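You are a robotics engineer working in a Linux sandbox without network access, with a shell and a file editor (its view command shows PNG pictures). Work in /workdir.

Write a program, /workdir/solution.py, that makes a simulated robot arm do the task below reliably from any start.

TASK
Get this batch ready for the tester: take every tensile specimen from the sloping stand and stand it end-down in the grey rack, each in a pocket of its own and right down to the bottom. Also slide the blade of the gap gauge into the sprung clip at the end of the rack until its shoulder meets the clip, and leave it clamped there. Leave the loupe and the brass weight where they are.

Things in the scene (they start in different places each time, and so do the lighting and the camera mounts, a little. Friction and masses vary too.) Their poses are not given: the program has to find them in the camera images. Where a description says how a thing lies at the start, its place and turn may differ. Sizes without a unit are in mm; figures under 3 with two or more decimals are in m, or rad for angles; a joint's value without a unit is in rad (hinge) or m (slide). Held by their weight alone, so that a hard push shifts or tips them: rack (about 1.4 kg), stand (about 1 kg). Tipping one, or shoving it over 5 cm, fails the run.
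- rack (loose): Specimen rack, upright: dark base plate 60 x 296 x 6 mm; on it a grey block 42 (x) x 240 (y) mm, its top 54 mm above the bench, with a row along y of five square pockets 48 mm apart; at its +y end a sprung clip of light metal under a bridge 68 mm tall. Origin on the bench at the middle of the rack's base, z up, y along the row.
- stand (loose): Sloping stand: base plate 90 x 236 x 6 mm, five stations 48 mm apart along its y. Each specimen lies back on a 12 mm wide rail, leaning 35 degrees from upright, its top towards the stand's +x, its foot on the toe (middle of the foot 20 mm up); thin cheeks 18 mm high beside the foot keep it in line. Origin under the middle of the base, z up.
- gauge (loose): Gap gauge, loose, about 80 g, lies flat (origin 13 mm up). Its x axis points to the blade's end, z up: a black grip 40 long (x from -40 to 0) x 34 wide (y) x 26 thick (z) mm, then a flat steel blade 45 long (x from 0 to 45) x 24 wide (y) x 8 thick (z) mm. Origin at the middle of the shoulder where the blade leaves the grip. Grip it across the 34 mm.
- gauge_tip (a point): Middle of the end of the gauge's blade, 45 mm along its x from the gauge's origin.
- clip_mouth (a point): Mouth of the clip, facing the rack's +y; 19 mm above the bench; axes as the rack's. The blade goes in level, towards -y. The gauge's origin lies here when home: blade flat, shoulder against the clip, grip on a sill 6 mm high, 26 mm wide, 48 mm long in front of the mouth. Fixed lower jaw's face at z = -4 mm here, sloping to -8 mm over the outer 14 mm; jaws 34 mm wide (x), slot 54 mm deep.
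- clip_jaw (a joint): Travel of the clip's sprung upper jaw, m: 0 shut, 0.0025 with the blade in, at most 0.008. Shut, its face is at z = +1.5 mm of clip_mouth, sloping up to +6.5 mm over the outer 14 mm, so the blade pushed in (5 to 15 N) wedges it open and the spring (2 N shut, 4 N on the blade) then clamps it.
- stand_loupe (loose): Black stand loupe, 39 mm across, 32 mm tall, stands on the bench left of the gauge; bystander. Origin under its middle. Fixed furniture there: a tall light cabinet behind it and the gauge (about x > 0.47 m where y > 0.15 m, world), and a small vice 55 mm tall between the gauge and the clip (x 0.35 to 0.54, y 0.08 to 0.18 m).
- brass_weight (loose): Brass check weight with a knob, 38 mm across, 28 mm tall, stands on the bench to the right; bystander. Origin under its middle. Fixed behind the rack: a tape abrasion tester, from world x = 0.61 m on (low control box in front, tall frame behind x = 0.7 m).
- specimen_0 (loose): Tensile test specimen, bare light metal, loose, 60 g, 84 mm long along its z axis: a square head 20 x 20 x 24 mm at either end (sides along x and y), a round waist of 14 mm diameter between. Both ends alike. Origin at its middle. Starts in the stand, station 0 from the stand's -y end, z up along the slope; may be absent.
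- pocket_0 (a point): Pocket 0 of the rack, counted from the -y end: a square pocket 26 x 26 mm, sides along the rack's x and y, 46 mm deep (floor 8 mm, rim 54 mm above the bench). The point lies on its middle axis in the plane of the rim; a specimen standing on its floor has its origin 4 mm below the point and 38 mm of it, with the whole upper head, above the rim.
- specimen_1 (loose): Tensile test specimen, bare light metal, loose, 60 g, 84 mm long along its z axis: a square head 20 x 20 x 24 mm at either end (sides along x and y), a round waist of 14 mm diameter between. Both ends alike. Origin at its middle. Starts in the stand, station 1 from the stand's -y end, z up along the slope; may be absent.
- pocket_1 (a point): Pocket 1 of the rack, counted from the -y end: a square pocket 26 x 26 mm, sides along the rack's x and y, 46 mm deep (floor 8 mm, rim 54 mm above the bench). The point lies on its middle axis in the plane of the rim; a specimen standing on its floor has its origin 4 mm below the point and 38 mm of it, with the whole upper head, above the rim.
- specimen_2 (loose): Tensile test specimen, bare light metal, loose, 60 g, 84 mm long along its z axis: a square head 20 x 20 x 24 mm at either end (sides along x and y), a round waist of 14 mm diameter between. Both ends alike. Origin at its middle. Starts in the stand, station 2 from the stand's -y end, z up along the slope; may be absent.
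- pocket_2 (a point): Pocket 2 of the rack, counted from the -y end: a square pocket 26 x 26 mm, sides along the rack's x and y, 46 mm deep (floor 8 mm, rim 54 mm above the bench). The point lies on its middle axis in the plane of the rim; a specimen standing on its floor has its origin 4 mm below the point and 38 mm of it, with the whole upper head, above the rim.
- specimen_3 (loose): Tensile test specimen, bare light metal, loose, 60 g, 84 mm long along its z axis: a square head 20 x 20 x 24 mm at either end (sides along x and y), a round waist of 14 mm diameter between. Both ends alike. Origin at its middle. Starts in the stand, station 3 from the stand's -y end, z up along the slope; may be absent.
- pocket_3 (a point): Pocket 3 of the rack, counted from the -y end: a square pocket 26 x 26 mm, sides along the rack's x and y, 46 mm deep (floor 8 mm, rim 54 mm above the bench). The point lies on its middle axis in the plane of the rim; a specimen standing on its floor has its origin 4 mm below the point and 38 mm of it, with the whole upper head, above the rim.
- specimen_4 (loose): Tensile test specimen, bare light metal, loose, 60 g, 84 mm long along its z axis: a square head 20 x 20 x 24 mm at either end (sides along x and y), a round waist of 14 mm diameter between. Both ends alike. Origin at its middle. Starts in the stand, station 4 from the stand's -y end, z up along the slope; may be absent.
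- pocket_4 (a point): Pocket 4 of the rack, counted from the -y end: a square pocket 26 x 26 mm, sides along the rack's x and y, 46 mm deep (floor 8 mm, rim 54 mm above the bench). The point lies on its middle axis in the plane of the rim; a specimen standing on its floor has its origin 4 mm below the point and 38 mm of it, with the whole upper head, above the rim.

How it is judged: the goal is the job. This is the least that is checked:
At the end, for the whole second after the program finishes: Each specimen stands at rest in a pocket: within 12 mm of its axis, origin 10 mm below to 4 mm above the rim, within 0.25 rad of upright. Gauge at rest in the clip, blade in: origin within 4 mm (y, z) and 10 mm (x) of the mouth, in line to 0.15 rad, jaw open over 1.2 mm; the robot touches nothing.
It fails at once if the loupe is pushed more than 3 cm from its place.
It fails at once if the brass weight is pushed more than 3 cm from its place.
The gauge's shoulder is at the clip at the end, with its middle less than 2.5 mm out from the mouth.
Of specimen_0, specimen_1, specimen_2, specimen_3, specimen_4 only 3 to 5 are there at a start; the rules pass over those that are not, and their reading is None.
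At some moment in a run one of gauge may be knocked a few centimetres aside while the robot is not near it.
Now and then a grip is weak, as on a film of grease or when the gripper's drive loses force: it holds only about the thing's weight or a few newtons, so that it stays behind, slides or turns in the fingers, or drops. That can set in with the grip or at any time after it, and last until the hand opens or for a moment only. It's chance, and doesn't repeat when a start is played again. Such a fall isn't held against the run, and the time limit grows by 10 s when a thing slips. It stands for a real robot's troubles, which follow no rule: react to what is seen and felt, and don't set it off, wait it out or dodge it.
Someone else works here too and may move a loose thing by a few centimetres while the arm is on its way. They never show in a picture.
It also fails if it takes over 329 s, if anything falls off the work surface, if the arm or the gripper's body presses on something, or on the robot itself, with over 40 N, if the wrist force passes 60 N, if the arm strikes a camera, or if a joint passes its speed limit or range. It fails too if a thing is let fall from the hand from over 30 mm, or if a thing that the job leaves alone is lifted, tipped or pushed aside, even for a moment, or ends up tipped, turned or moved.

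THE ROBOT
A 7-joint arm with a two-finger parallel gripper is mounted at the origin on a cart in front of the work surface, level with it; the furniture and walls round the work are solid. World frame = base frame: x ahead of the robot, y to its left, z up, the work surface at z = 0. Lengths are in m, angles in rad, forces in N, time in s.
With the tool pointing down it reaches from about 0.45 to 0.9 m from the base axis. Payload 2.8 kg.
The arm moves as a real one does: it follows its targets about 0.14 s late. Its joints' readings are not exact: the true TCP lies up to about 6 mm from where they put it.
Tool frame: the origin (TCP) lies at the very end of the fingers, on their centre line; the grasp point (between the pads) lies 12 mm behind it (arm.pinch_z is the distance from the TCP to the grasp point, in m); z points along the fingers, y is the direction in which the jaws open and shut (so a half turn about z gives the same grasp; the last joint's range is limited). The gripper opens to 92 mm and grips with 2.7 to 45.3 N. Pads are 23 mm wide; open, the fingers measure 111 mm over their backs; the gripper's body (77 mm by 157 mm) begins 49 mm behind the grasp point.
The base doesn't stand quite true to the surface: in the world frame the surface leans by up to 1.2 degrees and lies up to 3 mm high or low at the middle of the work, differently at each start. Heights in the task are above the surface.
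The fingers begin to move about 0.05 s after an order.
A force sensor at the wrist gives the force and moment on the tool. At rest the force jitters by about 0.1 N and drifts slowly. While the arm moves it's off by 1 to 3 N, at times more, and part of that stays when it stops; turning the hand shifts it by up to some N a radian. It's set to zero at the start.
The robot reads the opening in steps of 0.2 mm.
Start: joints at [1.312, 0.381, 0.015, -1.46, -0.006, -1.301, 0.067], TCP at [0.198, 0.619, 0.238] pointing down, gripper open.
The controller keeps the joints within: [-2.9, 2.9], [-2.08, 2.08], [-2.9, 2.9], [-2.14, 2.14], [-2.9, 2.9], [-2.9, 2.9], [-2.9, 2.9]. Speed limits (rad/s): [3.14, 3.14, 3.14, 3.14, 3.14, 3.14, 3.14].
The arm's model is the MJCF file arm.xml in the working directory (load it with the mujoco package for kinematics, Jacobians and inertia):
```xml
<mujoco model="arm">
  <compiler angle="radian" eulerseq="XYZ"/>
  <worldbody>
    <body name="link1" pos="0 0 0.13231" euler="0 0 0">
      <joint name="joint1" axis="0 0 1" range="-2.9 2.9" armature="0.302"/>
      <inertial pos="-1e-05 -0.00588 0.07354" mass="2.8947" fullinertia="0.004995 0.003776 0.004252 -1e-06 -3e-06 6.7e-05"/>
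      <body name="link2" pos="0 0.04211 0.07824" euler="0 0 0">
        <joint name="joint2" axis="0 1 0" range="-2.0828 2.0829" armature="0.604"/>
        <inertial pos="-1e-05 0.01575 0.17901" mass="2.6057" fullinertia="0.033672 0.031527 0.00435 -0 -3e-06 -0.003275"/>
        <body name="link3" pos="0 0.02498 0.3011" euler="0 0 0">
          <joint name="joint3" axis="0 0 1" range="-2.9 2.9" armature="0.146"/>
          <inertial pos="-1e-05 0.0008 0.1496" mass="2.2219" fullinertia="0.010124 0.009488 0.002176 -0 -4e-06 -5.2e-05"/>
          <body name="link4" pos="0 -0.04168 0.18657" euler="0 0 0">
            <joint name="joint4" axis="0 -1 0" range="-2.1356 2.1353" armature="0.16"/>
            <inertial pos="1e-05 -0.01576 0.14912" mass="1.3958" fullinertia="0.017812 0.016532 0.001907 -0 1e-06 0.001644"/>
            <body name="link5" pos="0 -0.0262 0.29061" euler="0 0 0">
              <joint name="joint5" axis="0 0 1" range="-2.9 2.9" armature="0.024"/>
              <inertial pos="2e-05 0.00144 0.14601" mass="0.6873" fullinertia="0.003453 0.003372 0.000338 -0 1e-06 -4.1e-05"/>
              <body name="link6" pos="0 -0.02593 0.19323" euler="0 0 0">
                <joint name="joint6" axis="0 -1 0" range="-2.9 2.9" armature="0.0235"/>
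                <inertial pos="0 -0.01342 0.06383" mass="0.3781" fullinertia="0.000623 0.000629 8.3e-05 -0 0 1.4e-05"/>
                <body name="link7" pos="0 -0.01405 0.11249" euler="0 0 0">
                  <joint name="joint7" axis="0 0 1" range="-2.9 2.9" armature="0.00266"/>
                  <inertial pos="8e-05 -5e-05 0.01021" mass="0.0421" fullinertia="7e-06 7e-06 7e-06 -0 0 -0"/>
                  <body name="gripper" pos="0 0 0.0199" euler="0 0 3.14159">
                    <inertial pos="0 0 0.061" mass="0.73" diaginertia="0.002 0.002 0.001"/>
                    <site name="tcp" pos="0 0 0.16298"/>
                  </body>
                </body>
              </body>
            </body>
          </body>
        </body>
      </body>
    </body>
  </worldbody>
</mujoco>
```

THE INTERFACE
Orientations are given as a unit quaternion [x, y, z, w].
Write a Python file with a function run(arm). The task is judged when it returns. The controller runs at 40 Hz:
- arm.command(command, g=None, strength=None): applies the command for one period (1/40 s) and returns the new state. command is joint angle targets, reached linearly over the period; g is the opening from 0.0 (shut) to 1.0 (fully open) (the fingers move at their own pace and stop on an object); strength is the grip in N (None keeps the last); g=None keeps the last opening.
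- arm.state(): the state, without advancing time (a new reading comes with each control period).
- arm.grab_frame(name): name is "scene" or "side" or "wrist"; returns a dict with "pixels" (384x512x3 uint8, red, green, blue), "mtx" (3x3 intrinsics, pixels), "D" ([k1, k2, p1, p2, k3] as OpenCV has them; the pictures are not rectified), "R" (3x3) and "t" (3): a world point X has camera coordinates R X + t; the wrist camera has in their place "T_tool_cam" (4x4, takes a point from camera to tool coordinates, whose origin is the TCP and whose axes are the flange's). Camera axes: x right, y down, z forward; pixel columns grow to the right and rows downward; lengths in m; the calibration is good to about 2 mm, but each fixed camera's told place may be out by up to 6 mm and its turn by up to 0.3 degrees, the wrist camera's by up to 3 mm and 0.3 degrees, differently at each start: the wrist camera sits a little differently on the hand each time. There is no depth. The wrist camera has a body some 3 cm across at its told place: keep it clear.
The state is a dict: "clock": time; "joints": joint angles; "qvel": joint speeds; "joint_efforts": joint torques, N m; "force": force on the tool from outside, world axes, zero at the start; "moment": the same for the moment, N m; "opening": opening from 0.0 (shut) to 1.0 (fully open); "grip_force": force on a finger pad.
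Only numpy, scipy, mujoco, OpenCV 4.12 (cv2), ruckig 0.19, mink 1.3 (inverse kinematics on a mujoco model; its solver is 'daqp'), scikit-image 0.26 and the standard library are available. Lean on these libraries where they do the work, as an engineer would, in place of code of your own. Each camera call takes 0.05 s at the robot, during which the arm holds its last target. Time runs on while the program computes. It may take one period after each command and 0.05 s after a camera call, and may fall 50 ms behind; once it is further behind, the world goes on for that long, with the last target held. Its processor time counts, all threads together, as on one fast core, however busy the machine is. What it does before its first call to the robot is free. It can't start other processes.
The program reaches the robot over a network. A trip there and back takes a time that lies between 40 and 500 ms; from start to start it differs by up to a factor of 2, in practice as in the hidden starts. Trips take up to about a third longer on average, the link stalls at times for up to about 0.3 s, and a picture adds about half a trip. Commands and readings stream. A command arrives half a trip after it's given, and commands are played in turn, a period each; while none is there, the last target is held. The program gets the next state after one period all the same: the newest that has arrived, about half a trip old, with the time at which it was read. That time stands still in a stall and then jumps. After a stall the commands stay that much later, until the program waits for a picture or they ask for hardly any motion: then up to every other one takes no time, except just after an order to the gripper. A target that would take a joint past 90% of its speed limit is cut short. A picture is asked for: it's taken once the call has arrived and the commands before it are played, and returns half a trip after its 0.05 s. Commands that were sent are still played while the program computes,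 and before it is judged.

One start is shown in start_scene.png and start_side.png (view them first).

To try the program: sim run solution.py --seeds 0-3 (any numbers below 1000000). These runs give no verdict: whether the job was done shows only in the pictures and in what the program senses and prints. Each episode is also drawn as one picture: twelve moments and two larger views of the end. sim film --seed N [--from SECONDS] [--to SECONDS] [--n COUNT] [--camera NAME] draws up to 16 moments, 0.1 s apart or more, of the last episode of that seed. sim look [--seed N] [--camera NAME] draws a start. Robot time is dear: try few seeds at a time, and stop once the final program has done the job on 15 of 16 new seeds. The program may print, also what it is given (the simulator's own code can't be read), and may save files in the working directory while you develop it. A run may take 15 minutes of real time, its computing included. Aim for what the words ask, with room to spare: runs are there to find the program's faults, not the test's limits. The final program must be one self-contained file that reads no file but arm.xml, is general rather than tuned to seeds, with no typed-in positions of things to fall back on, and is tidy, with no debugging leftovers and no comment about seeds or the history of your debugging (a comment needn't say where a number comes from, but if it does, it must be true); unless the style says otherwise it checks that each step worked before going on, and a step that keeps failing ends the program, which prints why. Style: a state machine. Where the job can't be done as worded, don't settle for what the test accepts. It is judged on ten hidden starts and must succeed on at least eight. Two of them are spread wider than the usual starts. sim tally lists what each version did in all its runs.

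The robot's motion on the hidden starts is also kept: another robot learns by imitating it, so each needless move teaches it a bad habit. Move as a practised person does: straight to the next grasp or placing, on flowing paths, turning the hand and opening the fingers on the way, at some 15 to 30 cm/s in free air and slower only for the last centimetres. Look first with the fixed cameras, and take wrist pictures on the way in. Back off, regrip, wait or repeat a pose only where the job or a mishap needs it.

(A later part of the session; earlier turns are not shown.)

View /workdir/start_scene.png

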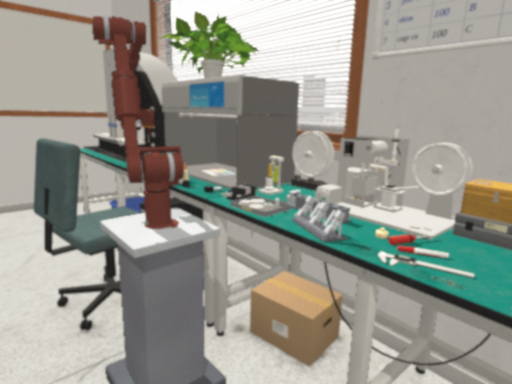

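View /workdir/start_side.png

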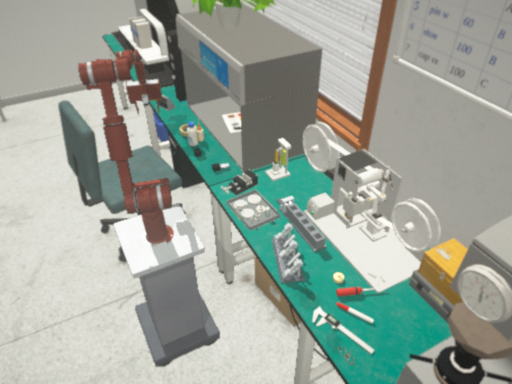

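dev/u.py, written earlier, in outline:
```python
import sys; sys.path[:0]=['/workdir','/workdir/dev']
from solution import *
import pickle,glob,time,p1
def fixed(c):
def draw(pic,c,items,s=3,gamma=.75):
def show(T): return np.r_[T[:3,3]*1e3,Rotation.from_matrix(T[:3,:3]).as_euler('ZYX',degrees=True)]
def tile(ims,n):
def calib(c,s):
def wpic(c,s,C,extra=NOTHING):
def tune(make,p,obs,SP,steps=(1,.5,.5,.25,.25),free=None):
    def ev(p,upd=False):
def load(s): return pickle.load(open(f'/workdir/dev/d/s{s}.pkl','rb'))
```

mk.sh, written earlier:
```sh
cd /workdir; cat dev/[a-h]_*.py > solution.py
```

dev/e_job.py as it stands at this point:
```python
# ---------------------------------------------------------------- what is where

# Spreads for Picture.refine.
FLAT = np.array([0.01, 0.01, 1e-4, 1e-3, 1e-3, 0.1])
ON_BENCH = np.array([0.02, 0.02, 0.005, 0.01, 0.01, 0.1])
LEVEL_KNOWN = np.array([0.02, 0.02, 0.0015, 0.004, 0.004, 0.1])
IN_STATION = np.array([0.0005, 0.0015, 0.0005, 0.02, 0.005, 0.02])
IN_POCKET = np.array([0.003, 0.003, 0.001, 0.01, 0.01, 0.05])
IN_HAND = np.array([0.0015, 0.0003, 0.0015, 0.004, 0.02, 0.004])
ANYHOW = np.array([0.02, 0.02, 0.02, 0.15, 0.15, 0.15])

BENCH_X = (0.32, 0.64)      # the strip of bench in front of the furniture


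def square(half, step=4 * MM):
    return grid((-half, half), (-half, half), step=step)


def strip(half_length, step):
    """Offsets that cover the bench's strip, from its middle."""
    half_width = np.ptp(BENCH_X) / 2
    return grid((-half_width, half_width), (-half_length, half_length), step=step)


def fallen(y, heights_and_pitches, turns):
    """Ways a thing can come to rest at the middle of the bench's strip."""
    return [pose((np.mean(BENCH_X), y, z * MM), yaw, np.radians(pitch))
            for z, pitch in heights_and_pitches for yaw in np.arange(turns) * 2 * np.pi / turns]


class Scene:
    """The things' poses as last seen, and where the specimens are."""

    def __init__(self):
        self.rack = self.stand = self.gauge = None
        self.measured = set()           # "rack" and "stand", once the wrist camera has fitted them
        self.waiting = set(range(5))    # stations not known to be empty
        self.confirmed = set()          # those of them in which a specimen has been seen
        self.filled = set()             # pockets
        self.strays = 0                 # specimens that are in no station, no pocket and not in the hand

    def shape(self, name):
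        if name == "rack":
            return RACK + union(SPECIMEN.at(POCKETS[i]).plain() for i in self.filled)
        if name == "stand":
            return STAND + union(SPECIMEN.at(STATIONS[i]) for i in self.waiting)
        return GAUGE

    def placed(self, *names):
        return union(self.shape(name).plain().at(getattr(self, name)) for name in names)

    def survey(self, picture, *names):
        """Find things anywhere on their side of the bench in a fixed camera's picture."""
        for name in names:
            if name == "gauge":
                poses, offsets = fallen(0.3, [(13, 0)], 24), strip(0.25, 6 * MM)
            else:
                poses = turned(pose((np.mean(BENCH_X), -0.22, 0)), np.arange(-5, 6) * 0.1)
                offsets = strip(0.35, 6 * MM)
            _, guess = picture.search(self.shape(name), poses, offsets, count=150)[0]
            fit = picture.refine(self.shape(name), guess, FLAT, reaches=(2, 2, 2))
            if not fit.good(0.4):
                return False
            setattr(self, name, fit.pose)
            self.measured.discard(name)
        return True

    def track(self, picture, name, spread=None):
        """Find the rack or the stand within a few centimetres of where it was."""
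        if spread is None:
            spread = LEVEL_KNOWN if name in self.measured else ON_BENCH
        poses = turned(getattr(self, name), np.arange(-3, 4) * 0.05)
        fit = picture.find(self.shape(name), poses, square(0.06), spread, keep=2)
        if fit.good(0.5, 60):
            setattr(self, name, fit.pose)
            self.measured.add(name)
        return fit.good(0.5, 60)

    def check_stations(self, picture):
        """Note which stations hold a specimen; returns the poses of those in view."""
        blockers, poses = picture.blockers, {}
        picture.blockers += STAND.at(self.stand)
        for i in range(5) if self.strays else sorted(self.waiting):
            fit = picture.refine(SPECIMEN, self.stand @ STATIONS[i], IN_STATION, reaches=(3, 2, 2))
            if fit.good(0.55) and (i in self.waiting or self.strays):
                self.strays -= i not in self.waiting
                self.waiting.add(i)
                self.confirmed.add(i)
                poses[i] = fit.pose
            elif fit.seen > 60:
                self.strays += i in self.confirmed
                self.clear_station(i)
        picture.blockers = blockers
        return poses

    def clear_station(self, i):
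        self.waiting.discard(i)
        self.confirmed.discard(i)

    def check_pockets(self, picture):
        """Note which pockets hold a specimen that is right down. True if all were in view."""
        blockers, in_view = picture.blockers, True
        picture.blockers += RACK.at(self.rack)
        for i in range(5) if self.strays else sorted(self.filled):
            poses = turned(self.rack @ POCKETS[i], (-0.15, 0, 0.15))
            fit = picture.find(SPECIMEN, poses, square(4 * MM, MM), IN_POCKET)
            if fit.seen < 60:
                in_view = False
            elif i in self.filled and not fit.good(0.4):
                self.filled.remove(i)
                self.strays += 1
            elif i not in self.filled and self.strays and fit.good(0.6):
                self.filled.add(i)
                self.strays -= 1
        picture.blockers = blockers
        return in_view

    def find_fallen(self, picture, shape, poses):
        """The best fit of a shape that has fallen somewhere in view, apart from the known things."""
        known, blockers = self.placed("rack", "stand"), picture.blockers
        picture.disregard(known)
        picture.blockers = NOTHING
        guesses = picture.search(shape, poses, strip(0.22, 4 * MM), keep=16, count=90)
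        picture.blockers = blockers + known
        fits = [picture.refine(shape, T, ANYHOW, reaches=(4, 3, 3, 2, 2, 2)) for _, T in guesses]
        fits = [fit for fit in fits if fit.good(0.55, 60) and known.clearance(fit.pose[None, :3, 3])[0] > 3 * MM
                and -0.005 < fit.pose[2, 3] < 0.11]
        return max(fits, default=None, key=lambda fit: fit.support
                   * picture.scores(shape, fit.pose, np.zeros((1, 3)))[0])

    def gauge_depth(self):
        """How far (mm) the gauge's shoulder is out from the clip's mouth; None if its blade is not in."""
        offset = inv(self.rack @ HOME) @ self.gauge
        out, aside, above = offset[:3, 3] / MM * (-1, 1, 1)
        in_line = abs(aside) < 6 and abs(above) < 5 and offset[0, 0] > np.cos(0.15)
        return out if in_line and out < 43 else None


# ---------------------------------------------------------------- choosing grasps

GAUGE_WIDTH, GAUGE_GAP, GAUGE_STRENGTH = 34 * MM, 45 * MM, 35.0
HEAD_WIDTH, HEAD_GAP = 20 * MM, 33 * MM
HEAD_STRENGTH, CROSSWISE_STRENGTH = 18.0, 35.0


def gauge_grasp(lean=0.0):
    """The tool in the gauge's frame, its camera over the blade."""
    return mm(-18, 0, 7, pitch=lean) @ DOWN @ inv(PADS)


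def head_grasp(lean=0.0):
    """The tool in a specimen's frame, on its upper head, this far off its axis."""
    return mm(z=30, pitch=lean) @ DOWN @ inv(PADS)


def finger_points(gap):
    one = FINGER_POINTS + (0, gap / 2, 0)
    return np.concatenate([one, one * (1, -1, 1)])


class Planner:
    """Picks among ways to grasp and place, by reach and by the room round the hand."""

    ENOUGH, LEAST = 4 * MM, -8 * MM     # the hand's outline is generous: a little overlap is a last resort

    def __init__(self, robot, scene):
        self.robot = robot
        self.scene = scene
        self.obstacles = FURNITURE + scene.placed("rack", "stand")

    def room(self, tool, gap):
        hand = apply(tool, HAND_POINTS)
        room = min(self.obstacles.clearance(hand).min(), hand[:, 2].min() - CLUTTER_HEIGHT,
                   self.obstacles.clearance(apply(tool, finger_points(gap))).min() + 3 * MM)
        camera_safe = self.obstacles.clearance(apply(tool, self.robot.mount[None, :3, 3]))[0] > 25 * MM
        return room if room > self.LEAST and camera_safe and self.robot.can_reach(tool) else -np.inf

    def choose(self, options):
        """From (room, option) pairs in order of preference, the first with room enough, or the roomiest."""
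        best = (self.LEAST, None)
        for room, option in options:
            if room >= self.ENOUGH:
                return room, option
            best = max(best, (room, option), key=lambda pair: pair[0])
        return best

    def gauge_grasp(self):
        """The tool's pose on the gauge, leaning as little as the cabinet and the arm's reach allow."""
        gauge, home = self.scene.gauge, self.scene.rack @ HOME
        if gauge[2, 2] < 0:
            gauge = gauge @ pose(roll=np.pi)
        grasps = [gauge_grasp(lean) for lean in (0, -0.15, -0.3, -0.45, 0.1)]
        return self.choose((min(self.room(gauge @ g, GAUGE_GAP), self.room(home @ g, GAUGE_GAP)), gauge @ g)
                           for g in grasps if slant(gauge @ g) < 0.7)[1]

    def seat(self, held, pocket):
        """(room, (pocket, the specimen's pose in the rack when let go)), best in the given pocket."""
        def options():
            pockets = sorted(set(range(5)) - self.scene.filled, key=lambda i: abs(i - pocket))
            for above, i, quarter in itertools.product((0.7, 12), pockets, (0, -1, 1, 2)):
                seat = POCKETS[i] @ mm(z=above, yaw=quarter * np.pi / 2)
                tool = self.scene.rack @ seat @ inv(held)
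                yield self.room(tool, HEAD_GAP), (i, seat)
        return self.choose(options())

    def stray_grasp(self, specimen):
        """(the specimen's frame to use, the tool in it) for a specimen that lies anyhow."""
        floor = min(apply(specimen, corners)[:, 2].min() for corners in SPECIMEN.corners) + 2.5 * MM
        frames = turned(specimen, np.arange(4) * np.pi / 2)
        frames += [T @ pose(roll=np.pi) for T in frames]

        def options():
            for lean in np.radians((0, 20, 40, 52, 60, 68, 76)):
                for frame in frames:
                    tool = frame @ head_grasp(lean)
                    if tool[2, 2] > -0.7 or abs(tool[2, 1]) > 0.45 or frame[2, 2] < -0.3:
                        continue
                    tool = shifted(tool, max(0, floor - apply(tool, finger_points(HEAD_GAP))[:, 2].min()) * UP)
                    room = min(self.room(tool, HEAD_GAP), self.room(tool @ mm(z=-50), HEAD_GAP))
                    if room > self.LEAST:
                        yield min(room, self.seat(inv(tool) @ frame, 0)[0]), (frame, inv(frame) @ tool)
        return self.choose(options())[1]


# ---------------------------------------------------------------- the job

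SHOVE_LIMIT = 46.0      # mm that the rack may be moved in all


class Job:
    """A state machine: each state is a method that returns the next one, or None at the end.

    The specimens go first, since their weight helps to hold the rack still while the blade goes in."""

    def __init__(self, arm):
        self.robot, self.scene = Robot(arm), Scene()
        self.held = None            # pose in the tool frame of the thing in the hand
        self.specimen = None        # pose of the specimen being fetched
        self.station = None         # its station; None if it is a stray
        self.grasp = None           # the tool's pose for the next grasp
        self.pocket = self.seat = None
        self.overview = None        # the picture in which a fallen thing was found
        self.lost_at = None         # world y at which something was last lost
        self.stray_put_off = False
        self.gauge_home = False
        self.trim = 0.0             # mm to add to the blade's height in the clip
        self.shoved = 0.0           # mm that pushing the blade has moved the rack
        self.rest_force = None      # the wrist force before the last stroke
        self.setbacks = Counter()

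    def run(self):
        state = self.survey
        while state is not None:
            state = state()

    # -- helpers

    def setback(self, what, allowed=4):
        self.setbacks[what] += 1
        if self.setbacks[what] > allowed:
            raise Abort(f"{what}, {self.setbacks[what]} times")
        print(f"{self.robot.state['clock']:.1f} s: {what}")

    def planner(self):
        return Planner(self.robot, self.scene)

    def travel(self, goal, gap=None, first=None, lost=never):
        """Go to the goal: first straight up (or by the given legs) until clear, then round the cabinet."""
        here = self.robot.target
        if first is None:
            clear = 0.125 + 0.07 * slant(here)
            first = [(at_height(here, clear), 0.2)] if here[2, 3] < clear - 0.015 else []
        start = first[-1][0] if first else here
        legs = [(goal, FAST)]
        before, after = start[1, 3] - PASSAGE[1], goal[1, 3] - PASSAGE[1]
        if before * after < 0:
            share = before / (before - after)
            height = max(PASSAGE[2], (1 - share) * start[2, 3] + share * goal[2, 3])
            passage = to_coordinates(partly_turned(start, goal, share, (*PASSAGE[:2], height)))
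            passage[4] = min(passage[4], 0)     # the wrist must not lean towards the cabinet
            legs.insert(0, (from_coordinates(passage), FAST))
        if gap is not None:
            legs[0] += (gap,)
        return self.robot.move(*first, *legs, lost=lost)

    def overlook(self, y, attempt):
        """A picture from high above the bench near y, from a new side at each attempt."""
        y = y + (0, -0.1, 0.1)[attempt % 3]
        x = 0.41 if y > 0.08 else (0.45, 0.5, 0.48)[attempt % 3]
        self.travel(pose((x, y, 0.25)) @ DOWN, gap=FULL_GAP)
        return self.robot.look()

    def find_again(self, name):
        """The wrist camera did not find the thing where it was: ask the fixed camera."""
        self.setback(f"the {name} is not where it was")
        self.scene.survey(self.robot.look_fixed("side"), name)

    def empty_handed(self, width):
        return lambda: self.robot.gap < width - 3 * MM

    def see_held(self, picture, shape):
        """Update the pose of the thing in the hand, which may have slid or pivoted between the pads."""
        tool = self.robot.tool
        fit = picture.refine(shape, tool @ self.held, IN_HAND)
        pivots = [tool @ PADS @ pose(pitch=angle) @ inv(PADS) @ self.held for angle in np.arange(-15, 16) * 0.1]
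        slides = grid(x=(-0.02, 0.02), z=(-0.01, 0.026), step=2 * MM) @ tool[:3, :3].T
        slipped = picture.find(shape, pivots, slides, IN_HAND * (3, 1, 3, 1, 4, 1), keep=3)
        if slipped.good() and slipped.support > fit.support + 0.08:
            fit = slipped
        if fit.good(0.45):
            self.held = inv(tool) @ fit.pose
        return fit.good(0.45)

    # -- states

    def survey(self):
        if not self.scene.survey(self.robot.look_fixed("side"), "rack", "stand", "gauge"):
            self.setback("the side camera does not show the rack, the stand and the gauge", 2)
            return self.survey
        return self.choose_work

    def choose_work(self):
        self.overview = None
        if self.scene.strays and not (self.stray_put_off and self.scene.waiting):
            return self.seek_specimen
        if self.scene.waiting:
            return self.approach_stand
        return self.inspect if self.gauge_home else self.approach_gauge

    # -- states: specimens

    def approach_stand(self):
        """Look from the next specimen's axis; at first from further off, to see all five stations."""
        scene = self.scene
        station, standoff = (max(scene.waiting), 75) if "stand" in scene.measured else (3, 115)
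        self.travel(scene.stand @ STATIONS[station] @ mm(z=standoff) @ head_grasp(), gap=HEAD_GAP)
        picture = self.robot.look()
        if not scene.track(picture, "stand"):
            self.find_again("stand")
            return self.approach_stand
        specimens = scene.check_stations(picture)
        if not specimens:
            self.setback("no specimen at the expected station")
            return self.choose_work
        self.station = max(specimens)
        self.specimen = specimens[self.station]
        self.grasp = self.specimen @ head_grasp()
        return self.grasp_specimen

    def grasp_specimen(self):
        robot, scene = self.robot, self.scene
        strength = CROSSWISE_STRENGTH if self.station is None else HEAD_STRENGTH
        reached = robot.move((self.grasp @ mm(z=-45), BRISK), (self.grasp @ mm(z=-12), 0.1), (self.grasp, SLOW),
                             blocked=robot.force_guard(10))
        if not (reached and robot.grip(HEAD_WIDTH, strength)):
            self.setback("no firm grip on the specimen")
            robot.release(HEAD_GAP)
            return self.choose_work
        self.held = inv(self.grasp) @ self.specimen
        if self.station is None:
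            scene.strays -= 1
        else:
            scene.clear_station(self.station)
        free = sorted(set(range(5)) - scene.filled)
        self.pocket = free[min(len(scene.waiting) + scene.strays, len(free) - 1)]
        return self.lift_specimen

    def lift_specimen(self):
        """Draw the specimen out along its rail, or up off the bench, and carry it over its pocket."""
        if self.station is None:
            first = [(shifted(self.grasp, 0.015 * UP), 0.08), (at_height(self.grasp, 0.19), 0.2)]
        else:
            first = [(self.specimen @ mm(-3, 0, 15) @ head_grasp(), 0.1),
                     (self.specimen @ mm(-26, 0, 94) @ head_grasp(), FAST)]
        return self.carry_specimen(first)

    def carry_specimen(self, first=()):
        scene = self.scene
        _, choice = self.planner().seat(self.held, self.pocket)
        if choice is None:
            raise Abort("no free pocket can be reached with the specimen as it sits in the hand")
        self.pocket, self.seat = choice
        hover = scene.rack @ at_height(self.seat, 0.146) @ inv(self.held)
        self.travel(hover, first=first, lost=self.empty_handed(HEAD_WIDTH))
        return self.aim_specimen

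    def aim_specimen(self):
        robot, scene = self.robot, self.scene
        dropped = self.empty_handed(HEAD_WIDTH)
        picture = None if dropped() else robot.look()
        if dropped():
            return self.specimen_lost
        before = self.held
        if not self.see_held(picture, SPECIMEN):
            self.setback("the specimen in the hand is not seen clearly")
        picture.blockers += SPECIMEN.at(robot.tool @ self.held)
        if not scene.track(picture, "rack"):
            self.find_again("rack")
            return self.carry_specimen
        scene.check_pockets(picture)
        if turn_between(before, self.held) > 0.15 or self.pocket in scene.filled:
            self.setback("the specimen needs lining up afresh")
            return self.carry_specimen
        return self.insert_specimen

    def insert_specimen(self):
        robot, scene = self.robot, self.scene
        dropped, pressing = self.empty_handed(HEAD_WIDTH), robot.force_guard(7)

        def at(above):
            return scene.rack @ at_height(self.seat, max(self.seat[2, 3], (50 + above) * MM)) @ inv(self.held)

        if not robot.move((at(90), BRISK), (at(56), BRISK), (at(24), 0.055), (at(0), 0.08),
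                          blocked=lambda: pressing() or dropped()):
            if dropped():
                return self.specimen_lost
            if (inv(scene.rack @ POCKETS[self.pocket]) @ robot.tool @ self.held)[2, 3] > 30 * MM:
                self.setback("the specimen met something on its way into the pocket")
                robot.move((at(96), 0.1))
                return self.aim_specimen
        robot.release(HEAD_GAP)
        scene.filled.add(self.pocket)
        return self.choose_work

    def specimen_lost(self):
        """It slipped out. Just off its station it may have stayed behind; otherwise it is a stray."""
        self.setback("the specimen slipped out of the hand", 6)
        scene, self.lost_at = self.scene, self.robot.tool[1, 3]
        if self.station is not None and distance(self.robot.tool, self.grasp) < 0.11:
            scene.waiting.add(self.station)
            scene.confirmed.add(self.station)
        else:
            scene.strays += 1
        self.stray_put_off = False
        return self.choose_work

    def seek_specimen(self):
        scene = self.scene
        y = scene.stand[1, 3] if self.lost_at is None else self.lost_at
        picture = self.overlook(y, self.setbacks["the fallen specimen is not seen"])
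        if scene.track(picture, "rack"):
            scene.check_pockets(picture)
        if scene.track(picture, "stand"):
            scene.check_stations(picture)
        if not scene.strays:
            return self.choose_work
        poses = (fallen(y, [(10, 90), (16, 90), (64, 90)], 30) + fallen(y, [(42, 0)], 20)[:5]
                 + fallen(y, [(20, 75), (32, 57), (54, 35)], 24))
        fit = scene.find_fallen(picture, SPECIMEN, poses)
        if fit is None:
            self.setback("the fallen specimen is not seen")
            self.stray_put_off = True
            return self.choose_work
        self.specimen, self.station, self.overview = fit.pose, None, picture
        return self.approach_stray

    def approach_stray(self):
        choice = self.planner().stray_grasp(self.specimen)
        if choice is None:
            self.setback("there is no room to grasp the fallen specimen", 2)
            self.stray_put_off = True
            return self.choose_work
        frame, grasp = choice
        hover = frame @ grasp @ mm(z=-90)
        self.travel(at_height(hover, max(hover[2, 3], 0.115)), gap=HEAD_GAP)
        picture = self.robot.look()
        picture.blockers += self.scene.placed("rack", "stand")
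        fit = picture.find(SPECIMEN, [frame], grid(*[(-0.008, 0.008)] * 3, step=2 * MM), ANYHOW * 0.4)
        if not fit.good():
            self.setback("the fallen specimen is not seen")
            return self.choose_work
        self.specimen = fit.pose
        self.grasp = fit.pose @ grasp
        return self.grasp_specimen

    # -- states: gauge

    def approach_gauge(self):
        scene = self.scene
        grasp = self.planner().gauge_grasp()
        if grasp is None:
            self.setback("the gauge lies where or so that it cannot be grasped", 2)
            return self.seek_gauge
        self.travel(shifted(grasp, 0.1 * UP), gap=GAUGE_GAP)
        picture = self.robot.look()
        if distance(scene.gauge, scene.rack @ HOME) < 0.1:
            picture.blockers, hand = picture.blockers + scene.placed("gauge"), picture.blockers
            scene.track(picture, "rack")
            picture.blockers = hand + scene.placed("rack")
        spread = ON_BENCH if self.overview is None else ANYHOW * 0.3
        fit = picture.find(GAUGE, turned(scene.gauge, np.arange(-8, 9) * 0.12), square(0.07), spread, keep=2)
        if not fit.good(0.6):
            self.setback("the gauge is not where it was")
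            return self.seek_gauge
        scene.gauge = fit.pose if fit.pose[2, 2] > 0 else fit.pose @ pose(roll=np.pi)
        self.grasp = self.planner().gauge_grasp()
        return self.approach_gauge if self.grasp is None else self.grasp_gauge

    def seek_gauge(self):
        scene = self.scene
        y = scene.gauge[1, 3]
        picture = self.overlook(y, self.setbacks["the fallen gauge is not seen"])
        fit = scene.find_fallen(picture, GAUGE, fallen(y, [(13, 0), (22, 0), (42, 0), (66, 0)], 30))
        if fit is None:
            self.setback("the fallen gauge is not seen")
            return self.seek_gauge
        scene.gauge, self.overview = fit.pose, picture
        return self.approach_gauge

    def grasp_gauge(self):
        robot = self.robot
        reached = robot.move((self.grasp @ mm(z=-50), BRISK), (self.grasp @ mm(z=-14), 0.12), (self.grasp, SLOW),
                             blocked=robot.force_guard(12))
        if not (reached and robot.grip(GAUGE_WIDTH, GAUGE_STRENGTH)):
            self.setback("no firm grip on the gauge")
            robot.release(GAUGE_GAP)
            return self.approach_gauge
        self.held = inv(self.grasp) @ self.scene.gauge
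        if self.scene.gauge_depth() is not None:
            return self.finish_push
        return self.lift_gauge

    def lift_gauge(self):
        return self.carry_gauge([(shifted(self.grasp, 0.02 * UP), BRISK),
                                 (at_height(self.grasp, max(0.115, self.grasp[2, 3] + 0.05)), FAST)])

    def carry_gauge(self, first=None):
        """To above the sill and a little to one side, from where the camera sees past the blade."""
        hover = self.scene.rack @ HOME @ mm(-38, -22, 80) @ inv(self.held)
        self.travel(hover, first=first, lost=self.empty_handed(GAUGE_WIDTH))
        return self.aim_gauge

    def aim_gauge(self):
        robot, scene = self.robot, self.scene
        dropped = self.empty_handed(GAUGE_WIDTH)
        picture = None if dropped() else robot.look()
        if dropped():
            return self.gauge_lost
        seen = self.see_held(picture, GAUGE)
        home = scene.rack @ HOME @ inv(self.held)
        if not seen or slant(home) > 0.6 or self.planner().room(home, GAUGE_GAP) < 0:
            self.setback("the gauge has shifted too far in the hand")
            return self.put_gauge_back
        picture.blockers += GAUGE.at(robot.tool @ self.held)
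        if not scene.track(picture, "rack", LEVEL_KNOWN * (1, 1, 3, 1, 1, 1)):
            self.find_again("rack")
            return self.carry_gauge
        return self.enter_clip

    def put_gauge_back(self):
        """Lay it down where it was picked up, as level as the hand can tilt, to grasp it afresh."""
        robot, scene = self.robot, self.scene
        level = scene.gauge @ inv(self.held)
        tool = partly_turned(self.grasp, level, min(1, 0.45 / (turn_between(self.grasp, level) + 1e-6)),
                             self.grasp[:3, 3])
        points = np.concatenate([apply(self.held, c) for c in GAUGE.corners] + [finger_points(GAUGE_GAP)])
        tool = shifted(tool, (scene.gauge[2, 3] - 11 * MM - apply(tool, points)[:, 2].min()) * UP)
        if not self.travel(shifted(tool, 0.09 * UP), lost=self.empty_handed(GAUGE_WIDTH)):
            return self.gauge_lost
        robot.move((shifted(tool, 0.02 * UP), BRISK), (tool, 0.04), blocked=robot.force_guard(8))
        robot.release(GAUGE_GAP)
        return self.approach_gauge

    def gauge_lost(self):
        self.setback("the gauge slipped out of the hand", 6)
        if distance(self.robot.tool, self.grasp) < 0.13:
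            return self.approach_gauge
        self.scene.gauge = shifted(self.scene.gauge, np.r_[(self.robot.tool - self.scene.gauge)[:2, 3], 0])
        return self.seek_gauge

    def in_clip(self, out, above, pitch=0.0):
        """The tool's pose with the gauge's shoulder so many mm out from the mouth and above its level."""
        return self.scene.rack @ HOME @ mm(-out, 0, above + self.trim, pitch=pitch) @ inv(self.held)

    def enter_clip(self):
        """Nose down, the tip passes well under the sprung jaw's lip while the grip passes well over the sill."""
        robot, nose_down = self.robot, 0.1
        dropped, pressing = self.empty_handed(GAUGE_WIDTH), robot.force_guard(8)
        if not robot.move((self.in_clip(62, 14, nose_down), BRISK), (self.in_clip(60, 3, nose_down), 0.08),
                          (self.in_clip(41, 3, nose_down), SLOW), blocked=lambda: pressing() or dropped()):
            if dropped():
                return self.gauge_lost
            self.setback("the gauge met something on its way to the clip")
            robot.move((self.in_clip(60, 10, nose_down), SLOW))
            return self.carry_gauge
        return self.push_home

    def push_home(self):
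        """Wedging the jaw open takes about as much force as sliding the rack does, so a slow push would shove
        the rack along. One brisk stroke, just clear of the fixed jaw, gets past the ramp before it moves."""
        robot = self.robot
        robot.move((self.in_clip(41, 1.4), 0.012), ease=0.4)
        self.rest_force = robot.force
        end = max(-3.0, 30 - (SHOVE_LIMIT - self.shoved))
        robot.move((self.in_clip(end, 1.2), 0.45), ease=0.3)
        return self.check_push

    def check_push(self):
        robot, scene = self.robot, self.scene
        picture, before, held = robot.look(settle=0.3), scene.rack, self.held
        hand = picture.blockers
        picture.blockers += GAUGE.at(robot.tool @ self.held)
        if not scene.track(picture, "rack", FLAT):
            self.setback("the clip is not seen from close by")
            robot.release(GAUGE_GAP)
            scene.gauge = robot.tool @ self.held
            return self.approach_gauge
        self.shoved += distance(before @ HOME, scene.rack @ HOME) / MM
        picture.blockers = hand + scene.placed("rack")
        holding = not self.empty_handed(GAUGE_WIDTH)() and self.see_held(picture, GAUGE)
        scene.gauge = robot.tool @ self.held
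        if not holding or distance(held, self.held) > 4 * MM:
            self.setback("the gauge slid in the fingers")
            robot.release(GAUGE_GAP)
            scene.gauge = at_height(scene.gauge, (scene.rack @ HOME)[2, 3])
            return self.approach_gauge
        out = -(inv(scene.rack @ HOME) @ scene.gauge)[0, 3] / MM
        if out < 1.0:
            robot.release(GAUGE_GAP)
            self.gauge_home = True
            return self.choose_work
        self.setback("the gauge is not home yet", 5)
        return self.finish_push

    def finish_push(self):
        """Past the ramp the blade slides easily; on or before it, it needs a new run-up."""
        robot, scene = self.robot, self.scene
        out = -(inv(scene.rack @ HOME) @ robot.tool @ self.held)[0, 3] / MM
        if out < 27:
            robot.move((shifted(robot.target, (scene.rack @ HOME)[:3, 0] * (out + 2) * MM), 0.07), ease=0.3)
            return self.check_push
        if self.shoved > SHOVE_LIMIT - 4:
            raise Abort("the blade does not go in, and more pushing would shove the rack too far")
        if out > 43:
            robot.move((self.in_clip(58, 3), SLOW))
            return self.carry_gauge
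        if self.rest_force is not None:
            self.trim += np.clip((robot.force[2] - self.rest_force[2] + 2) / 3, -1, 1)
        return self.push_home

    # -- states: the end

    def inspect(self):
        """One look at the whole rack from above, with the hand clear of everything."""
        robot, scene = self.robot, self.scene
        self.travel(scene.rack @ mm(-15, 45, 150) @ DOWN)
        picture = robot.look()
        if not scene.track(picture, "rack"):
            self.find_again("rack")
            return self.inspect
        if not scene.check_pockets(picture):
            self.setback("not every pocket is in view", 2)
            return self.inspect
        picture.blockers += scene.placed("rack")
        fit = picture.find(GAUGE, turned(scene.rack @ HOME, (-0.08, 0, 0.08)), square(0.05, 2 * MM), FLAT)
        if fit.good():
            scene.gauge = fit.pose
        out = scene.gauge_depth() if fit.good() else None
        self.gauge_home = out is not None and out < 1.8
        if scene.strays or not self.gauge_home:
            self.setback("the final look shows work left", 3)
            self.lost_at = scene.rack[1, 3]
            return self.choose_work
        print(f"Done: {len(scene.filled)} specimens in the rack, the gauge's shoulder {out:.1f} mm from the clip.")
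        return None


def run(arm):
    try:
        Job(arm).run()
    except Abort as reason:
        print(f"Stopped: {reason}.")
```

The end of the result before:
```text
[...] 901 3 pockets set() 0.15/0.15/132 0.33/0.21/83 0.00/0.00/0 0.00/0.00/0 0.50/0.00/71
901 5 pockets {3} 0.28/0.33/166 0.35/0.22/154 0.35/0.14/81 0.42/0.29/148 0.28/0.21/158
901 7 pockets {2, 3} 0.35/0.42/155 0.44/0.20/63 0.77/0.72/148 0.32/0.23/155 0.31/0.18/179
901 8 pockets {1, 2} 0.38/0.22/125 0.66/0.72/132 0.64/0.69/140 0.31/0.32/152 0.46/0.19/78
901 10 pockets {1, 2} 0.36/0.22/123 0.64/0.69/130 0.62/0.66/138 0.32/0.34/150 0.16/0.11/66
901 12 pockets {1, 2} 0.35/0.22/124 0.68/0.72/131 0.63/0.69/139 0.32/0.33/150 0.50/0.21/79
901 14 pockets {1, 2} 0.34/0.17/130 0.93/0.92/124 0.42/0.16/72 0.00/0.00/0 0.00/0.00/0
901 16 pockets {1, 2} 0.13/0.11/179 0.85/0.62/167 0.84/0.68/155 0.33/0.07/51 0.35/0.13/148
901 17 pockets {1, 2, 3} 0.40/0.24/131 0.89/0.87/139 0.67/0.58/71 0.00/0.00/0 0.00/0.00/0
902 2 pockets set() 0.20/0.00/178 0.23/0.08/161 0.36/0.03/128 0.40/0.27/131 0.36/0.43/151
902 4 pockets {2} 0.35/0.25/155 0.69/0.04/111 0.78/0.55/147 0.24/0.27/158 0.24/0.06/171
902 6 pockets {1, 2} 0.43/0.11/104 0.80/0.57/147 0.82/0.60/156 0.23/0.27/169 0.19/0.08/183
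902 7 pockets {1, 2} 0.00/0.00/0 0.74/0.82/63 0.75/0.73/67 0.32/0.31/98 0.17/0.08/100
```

```bash
cd /workdir; python - <<'E'
s=open('dev/e_job.py').read()
s=s.replace("fit.good(0.5, 60)","fit.good(0.5, 300)")
s=s.replace("if fit.good(0.55) and (i in","if fit.good(0.5, 110) and (i in").replace("elif fit.seen > 60:","elif fit.length >= 110:")
s=s.replace("if fit.seen < 60:","if fit.length < 110:").replace("not fit.good(0.4):\n                self.filled","not fit.good(0.48):\n                self.filled").replace("self.strays and fit.good(0.6)","self.strays and fit.good(0.58)")
i=s.index("        fits = [fit for fit in fits if fit.good(0.55, 60)");j=s.index("    def gauge_depth")
s=s[:i]+'''        fits = [fit for fit in fits if fit.good(0.55, 110) and fit.lighter >= lighter
                and known.clearance(fit.pose[None, :3, 3])[0] > 3 * MM and -0.005 < fit.pose[2, 3] < 0.11]
        return max(fits, default=None, key=lambda fit: fit.merit * (0.2 + fit.lighter))

'''+s[j:]
s=s.replace("def find_fallen(self, picture, shape, poses):","def find_fallen(self, picture, shape, poses, lighter):").replace("find_fallen(picture, SPECIMEN, poses)","find_fallen(picture, SPECIMEN, poses, lighter=0.5)").replace("(66, 0)], 30))","(66, 0)], 30), lighter=0.15)")
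s=s.replace("if slipped.good() and slipped.support > fit.support + 0.08:","if slipped.good() and slipped.merit > fit.merit + 25:")
open('dev/e_job.py','w').write(s)
E
sh dev/mk.sh
cat > dev/t12.py <<'E'
from u import *
F=lambda f:'%.2f/%d/%d'%(f.support,f.length,f.merit)
for s in map(int,sys.argv[1:]):
    for k,c,st,a,b,m in views(s,'aim_specimen','aim_gauge'):
        if st['opening']<.1 or (s==903 and k>12): continue
        sh,H=(SPECIMEN,inv(head_grasp())) if st['opening']<.3 else (GAUGE,inv(gauge_grasp()))
        X=p1.fk(st['joints']); pic=wpic(c,st,m); f0=pic.refine(sh,X@H,IN_HAND); out=[]; t=time.time()
        for ang,dx,dz in((0,0,0),(.04,0,0),(.1,0,0),(0,0,-3),(0,2,-10),(.4,0,-5),(-.3,3,-15)):
            held=mm(dx,0,dz)@PADS@pose(pitch=ang)@inv(PADS)@H
            fit=pic.refine(sh,X@held,IN_HAND)
            piv=[X@PADS@pose(pitch=a)@inv(PADS)@held for a in np.arange(-15,16)*.1]
            sl=pic.find(sh,piv,grid(x=(-.02,.02),z=(-.01,.026),step=.002)@X[:3,:3].T,IN_HAND*(3,1,3,1,4,1),keep=3)
            tip=[0,0,-.042] if sh is SPECIMEN else [.045,0,0]
            e=lambda f:((apply(inv(X)@f.pose,tip)-apply(inv(X)@f0.pose,tip))[[0,2]]*1e3).round(1)
            out.append('%d%s %d%s|'%(fit.merit,e(fit),sl.merit,e(sl)))
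        print(s,k,F(f0),show(inv(X)@f0.pose)[[0,2,4]].round(1),*out,'%.2f'%((time.time()-t)/7))
E
OMP_NUM_THREADS=1 python dev/t12.py 900 901 902 903 | sed 's/\[ */[/g; s/  */ /g'
cat > dev/t13.py <<'E'
from u import *
ims=[]
for s in (900,901,902,903):
    for k,c,st,a,b,m in list(views(s,'check_push'))[:2]:
        X=p1.fk(st['joints']); pic=wpic(c,st,m,RACK.at(b['rack'])); f=pic.refine(GAUGE,X@a['held'],IN_HAND)
        off=grid(x=(-.035,.004),step=.001)@f.pose[:3,:3].T; sc=pic.scores(GAUGE,X@a['held'],off)
        print(s,k,'%.2f %d'%(f.support,f.length),show(inv(a['held'])@inv(X)@f.pose),sc.argmax()-35,sc[::3])
        ims.append(draw(pic,c,[(GAUGE,f.pose)],3)[450:1000,650:1150])
cv2.imwrite('dev/o.png',tile(ims,4))
E
python dev/t13.py
```

View /workdir/dev/o.png

```text
900 2 0.68/276/103 [-0.5 18.5 -0.2] 103[0. 0.] 103[-0.2 0.9]| 101[0. 0.2] 103[-0.3 1.2]| 24[8.2 -0.3] 103[-0.2 0.9]| 110[0.3 -1.3] 105[-0.1 0.4]| 31[2.5 -8.7] 103[-0.2 0.6]| -54[29.2 -10.9] 103[-0.2 0.8]| -30[-17.3 -19.1] 103[-0.2 0.7]| 0.06
900 4 0.69/277/109 [-0.7 18.3 -0.1] 109[0. 0.] 104[-0.2 0.6]| 113[0.1 0.3] 110[-0. -0.1]| 9[7.8 -0.5] 104[-0.2 0.6]| 67[0.7 -2.2] 110[-0.2 0.7]| 31[2.6 -8.8] 107[-0.2 0.7]| -82[29.1 -10.8] 114[-0.1 0.3]| -31[-17.4 -18.9] 113[-0.1 0.4]| 0.06
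900 6 0.62/277/88 [-0.7 18.3 -0. ] 88[0. 0.] 81[-0.3 1.1]| 71[0.2 -0.3] 81[-0.3 1.1]| 35[6.5 -0.9] 81[-0.3 1.1]| 73[0.7 -2.3] 79[-0.1 0.4]| 28[2.6 -8.8] 81[-0.3 1.1]| -75[29.6 -11.2] 83[-0.1 0.4]| -45[-17.2 -18.6] 92[-0.1 0.4]| 0.06
900 8 0.58/278/77 [0. 18.5 0. ] 77[0. 0.] 77[-0.1 0.4]| 77[0.1 0.2] 75[-0.2 0.8]| 24[6.3 -0.6] 77[-0.1 0.4]| 75[0.4 -1.6] 78[-0.3 1.1]| 29[2.4 -8.3] 77[-0.1 0.4]| -54[29.8 -11.3] 77[-0.2 0.6]| -21[-17.9 -19.1] 77[-0.1 0.6]| 0.06
900 10 0.65/276/96 [-0.8 18.5 0.1] 96[0. 0.] 85[-0.2 0.7]| 86[0.1 0.1] 85[-0.3 1. ]| 38[6.5 -0.9] 85[-0.2 0.7]| 67[0.6 -2.1] 89[-0.1 0.5]| 26[2.9 -10.1] 82[-0.2 0.8]| -8[30.4 -12.1] 89[-0.1 0.6]| -36[-17.1 -19.1] 87[-0.1 0.6]| 0.06
900 12 0.80/501/253 [18. -6.9 0. ] 253[0. 0.] 252[0.1 0.5]| 233[-0.1 -0.8] 262[0.1 0.2]| 220[-0.2 -2.4] 252[0.1 0.5]| 259[0. -0.1] 252[0.1 0.5]| 270[0.3 -0.4] 255[0.1 0.9]| 69[-0.3 -26.9] 252[0.1 0.5]| 126[-1. 3.9] 252[0.1 0.5]| 0.07
900 20 0.63/504/167 [19.3 -5.2 -1.4] 167[0. 0.] 227[-0.8 5.8]| 156[-0.1 -2.1] 239[-0.9 6.6]| 152[-0.2 -4.1] 227[-0.8 5.8]| 181[0. -0.2] 227[-0.8 5.8]| 135[0.4 -13.5] 225[-0.8 5.8]| -24[-2.7 -28.9] 225[-0.7 5.6]| 117[-5.3 5.5] 225[-0.8 5.8]| 0.07
901 2 0.70/236/94 [-0.2 18.5 -0.1] 94[0. 0.] 58[-56.1 5.5]| 84[0.4 -0. ] 114[-0.3 1.1]| 42[6.3 -0.9] 58[-56.1 5.5]| 99[0.6 -2.1] 116[-0. 0.1]| 45[2.7 -9.4] 119[0. -0.1]| 1[29.6 -11.1] 114[-0. 0.2]| 5[-18. -18.8] 97[-0.6 2. ]| 0.06
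901 3 0.67/237/87 [-0.2 18.1 -0.3] 87[0. 0.] 92[-0.6 2.2]| 84[0.1 -0.1] 64[-2.8 10. ]| 31[6.7 -0. ] 92[-0.6 2.2]| 86[0.6 -2.1] 93[-0.2 0.8]| 68[2.6 -9. ] 92[-0.6 2.2]| -10[28.6 -10.6] 96[-0.2 0.9]| 7[-18.3 -17.8] 122[-0.1 0.5]| 0.06
901 5 0.69/278/107 [0.2 18.7 -0. ] 107[0. 0.] 85[-11.1 9.2]| 100[0. 0.3] 66[-1.3 5. ]| 24[5.4 -0.4] 85[-11.1 9.2]| 121[0.4 -1.4] 91[-0.2 0.8]| 19[2.7 -9.6] 102[-0.2 0.6]| -41[28.5 -11. ] 88[-0.2 0.8]| -23[-18. -18.9] 83[-0.3 1.3]| 0.06
901 7 0.63/234/77 [-0.5 18.7 0. ] 77[0. 0.] 77[-0.5 1.9]| 77[0.1 -0. ] 92[-0.8 2.8]| 12[6.6 -0.8] 77[-0.5 1.9]| 79[0.6 -2.2] 78[-0.5 1.7]| 18[2.8 -9.8] 77[-0.5 1.9]| -43[29.7 -12. ] 85[-11. 8.]| -24[-18.1 -18.8] 82[-10.5 6.2]| 0.06
901 16 0.68/237/90 [-0.5 18.3 -0.1] 90[0. 0.] 27[-44.1 -3.2]| 82[0.2 -0.1] 75[-0.8 3.1]| 15[6.1 -0.8] 27[-44.1 -3.2]| 89[0.6 -2.1] 85[-0.2 0.7]| 40[2.7 -9.1] 89[-0.1 0.4]| -18[25.1 -9.6] 88[-0.2 0.7]| -29[-17.8 -18.8] 85[-10.9 7.3]| 0.05
901 24 0.87/494/283 [17.5 -5.4 -0.5] 283[0. 0.] 295[0. 0.3]| 275[0. -0.6] 285[0.1 0.1]| 206[-0.1 -2.9] 295[0. 0.3]| 289[0.1 -0.1] 295[0. 0.3]| 223[0.7 -1.8] 295[0. 0.3]| 118[-0.2 -30.1] 293[0. 0.4]| 155[-1.1 7.5] 288[0. 0.2]| 0.06
902 2 0.73/275/117 [-0.5 18.1 -0.5] 117[0. 0.] 118[-0. 0.1]| 60[4.7 -0.5] 42[-70.7 -47.9]| 43[5.6 0. ] 118[-0. 0.1]| 79[0.6 -2.1] 117[-0. -0.]| 33[2.5 -8.5] 118[-0. 0.1]| -45[29.3 -10.4] 117[-0. 0.]| -28[-17.4 -18. ] 117[0. -0.1]| 0.05
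902 4 0.67/277/102 [0.1 18.3 -0.1] 102[0. 0.] 61[-57.4 8. ]| 102[0.2 0.3] 50[-54.8 4. ]| 35[5.4 0.4] 61[-57.4 8. ]| 100[0.3 -1. ] 105[-0.1 0.4]| 55[2.6 -8.9] 102[-0. 0.2]| -16[30.5 -12. ] 106[-0.1 0.4]| -27[-18.2 -18.3] 105[-0.1 0.3]| 0.05
902 6 0.69/275/106 [-0.2 18.2 -0.2] 106[0. 0.] 106[-0.1 0.3]| 49[4. -0.3] 110[-0.2 0.8]| 38[5.3 0.3] 106[-0.1 0.3]| 110[0.4 -1.4] 104[0.1 -0.4]| 54[2.7 -9.1] 106[-0.1 0.3]| 13[30.8 -12. ] 104[0.1 -0.4]| -27[-17.7 -18.6] 57[2. -6.9]| 0.06
902 7 0.72/275/115 [-0.3 18. -0.2] 115[0. 0.] 111[0. -0.]| 106[0.2 0.2] 111[-0.2 0.7]| 37[5.5 0.6] 111[0. -0.]| 115[0.4 -1.5] 111[0. -0.2]| 41[2.7 -8.6] 111[0. -0.]| -45[27.9 -10. ] 107[-0.3 1. ]| -5[-18.1 -19.1] 108[-0. -0.3]| 0.05
902 9 0.82/499/258 [18.3 -7.1 0.3] 258[0. 0.] 281[0.1 0.4]| 251[-0. -0.7] 282[0.1 0.2]| 243[-0.1 -2.2] 281[0.1 0.4]| 264[0.1 -0.1] 258[0. -0.]| 277[0.4 -0.8] 263[0. -0.]| 162[-0.1 -27.8] 265[0.1 -0. ]| 147[-1.1 8.1] 286[0.1 0.4]| 0.06
900 13 0.00 0 [ 0. -0.  0. -0.  0. -0.] -35 [0. 0. 0. 0. 0. 0. 0. 0. 0. 0. 0. 0. 0. 0.]
900 15 0.00 0 [-0.  0.  0.  0.  0.  0.] -35 [0. 0. 0. 0. 0. 0. 0. 0. 0. 0. 0. 0. 0. 0.]
901 25 0.00 0 [-0. -0.  0.  0.  0.  0.] -35 [0. 0. 0. 0. 0. 0. 0. 0. 0. 0. 0. 0. 0. 0.]
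901 27 0.00 0 [ 0.  0.  0. -0.  0.  0.] -35 [0. 0. 0. 0. 0. 0. 0. 0. 0. 0. 0. 0. 0. 0.]
902 10 0.00 0 [-0. -0.  0.  0.  0. -0.] -35 [0. 0. 0. 0. 0. 0. 0. 0. 0. 0. 0. 0. 0. 0.]
902 12 0.00 0 [ 0.  0.  0. -0.  0.  0.] -35 [0. 0. 0. 0. 0. 0. 0. 0. 0. 0. 0. 0. 0. 0.]
```

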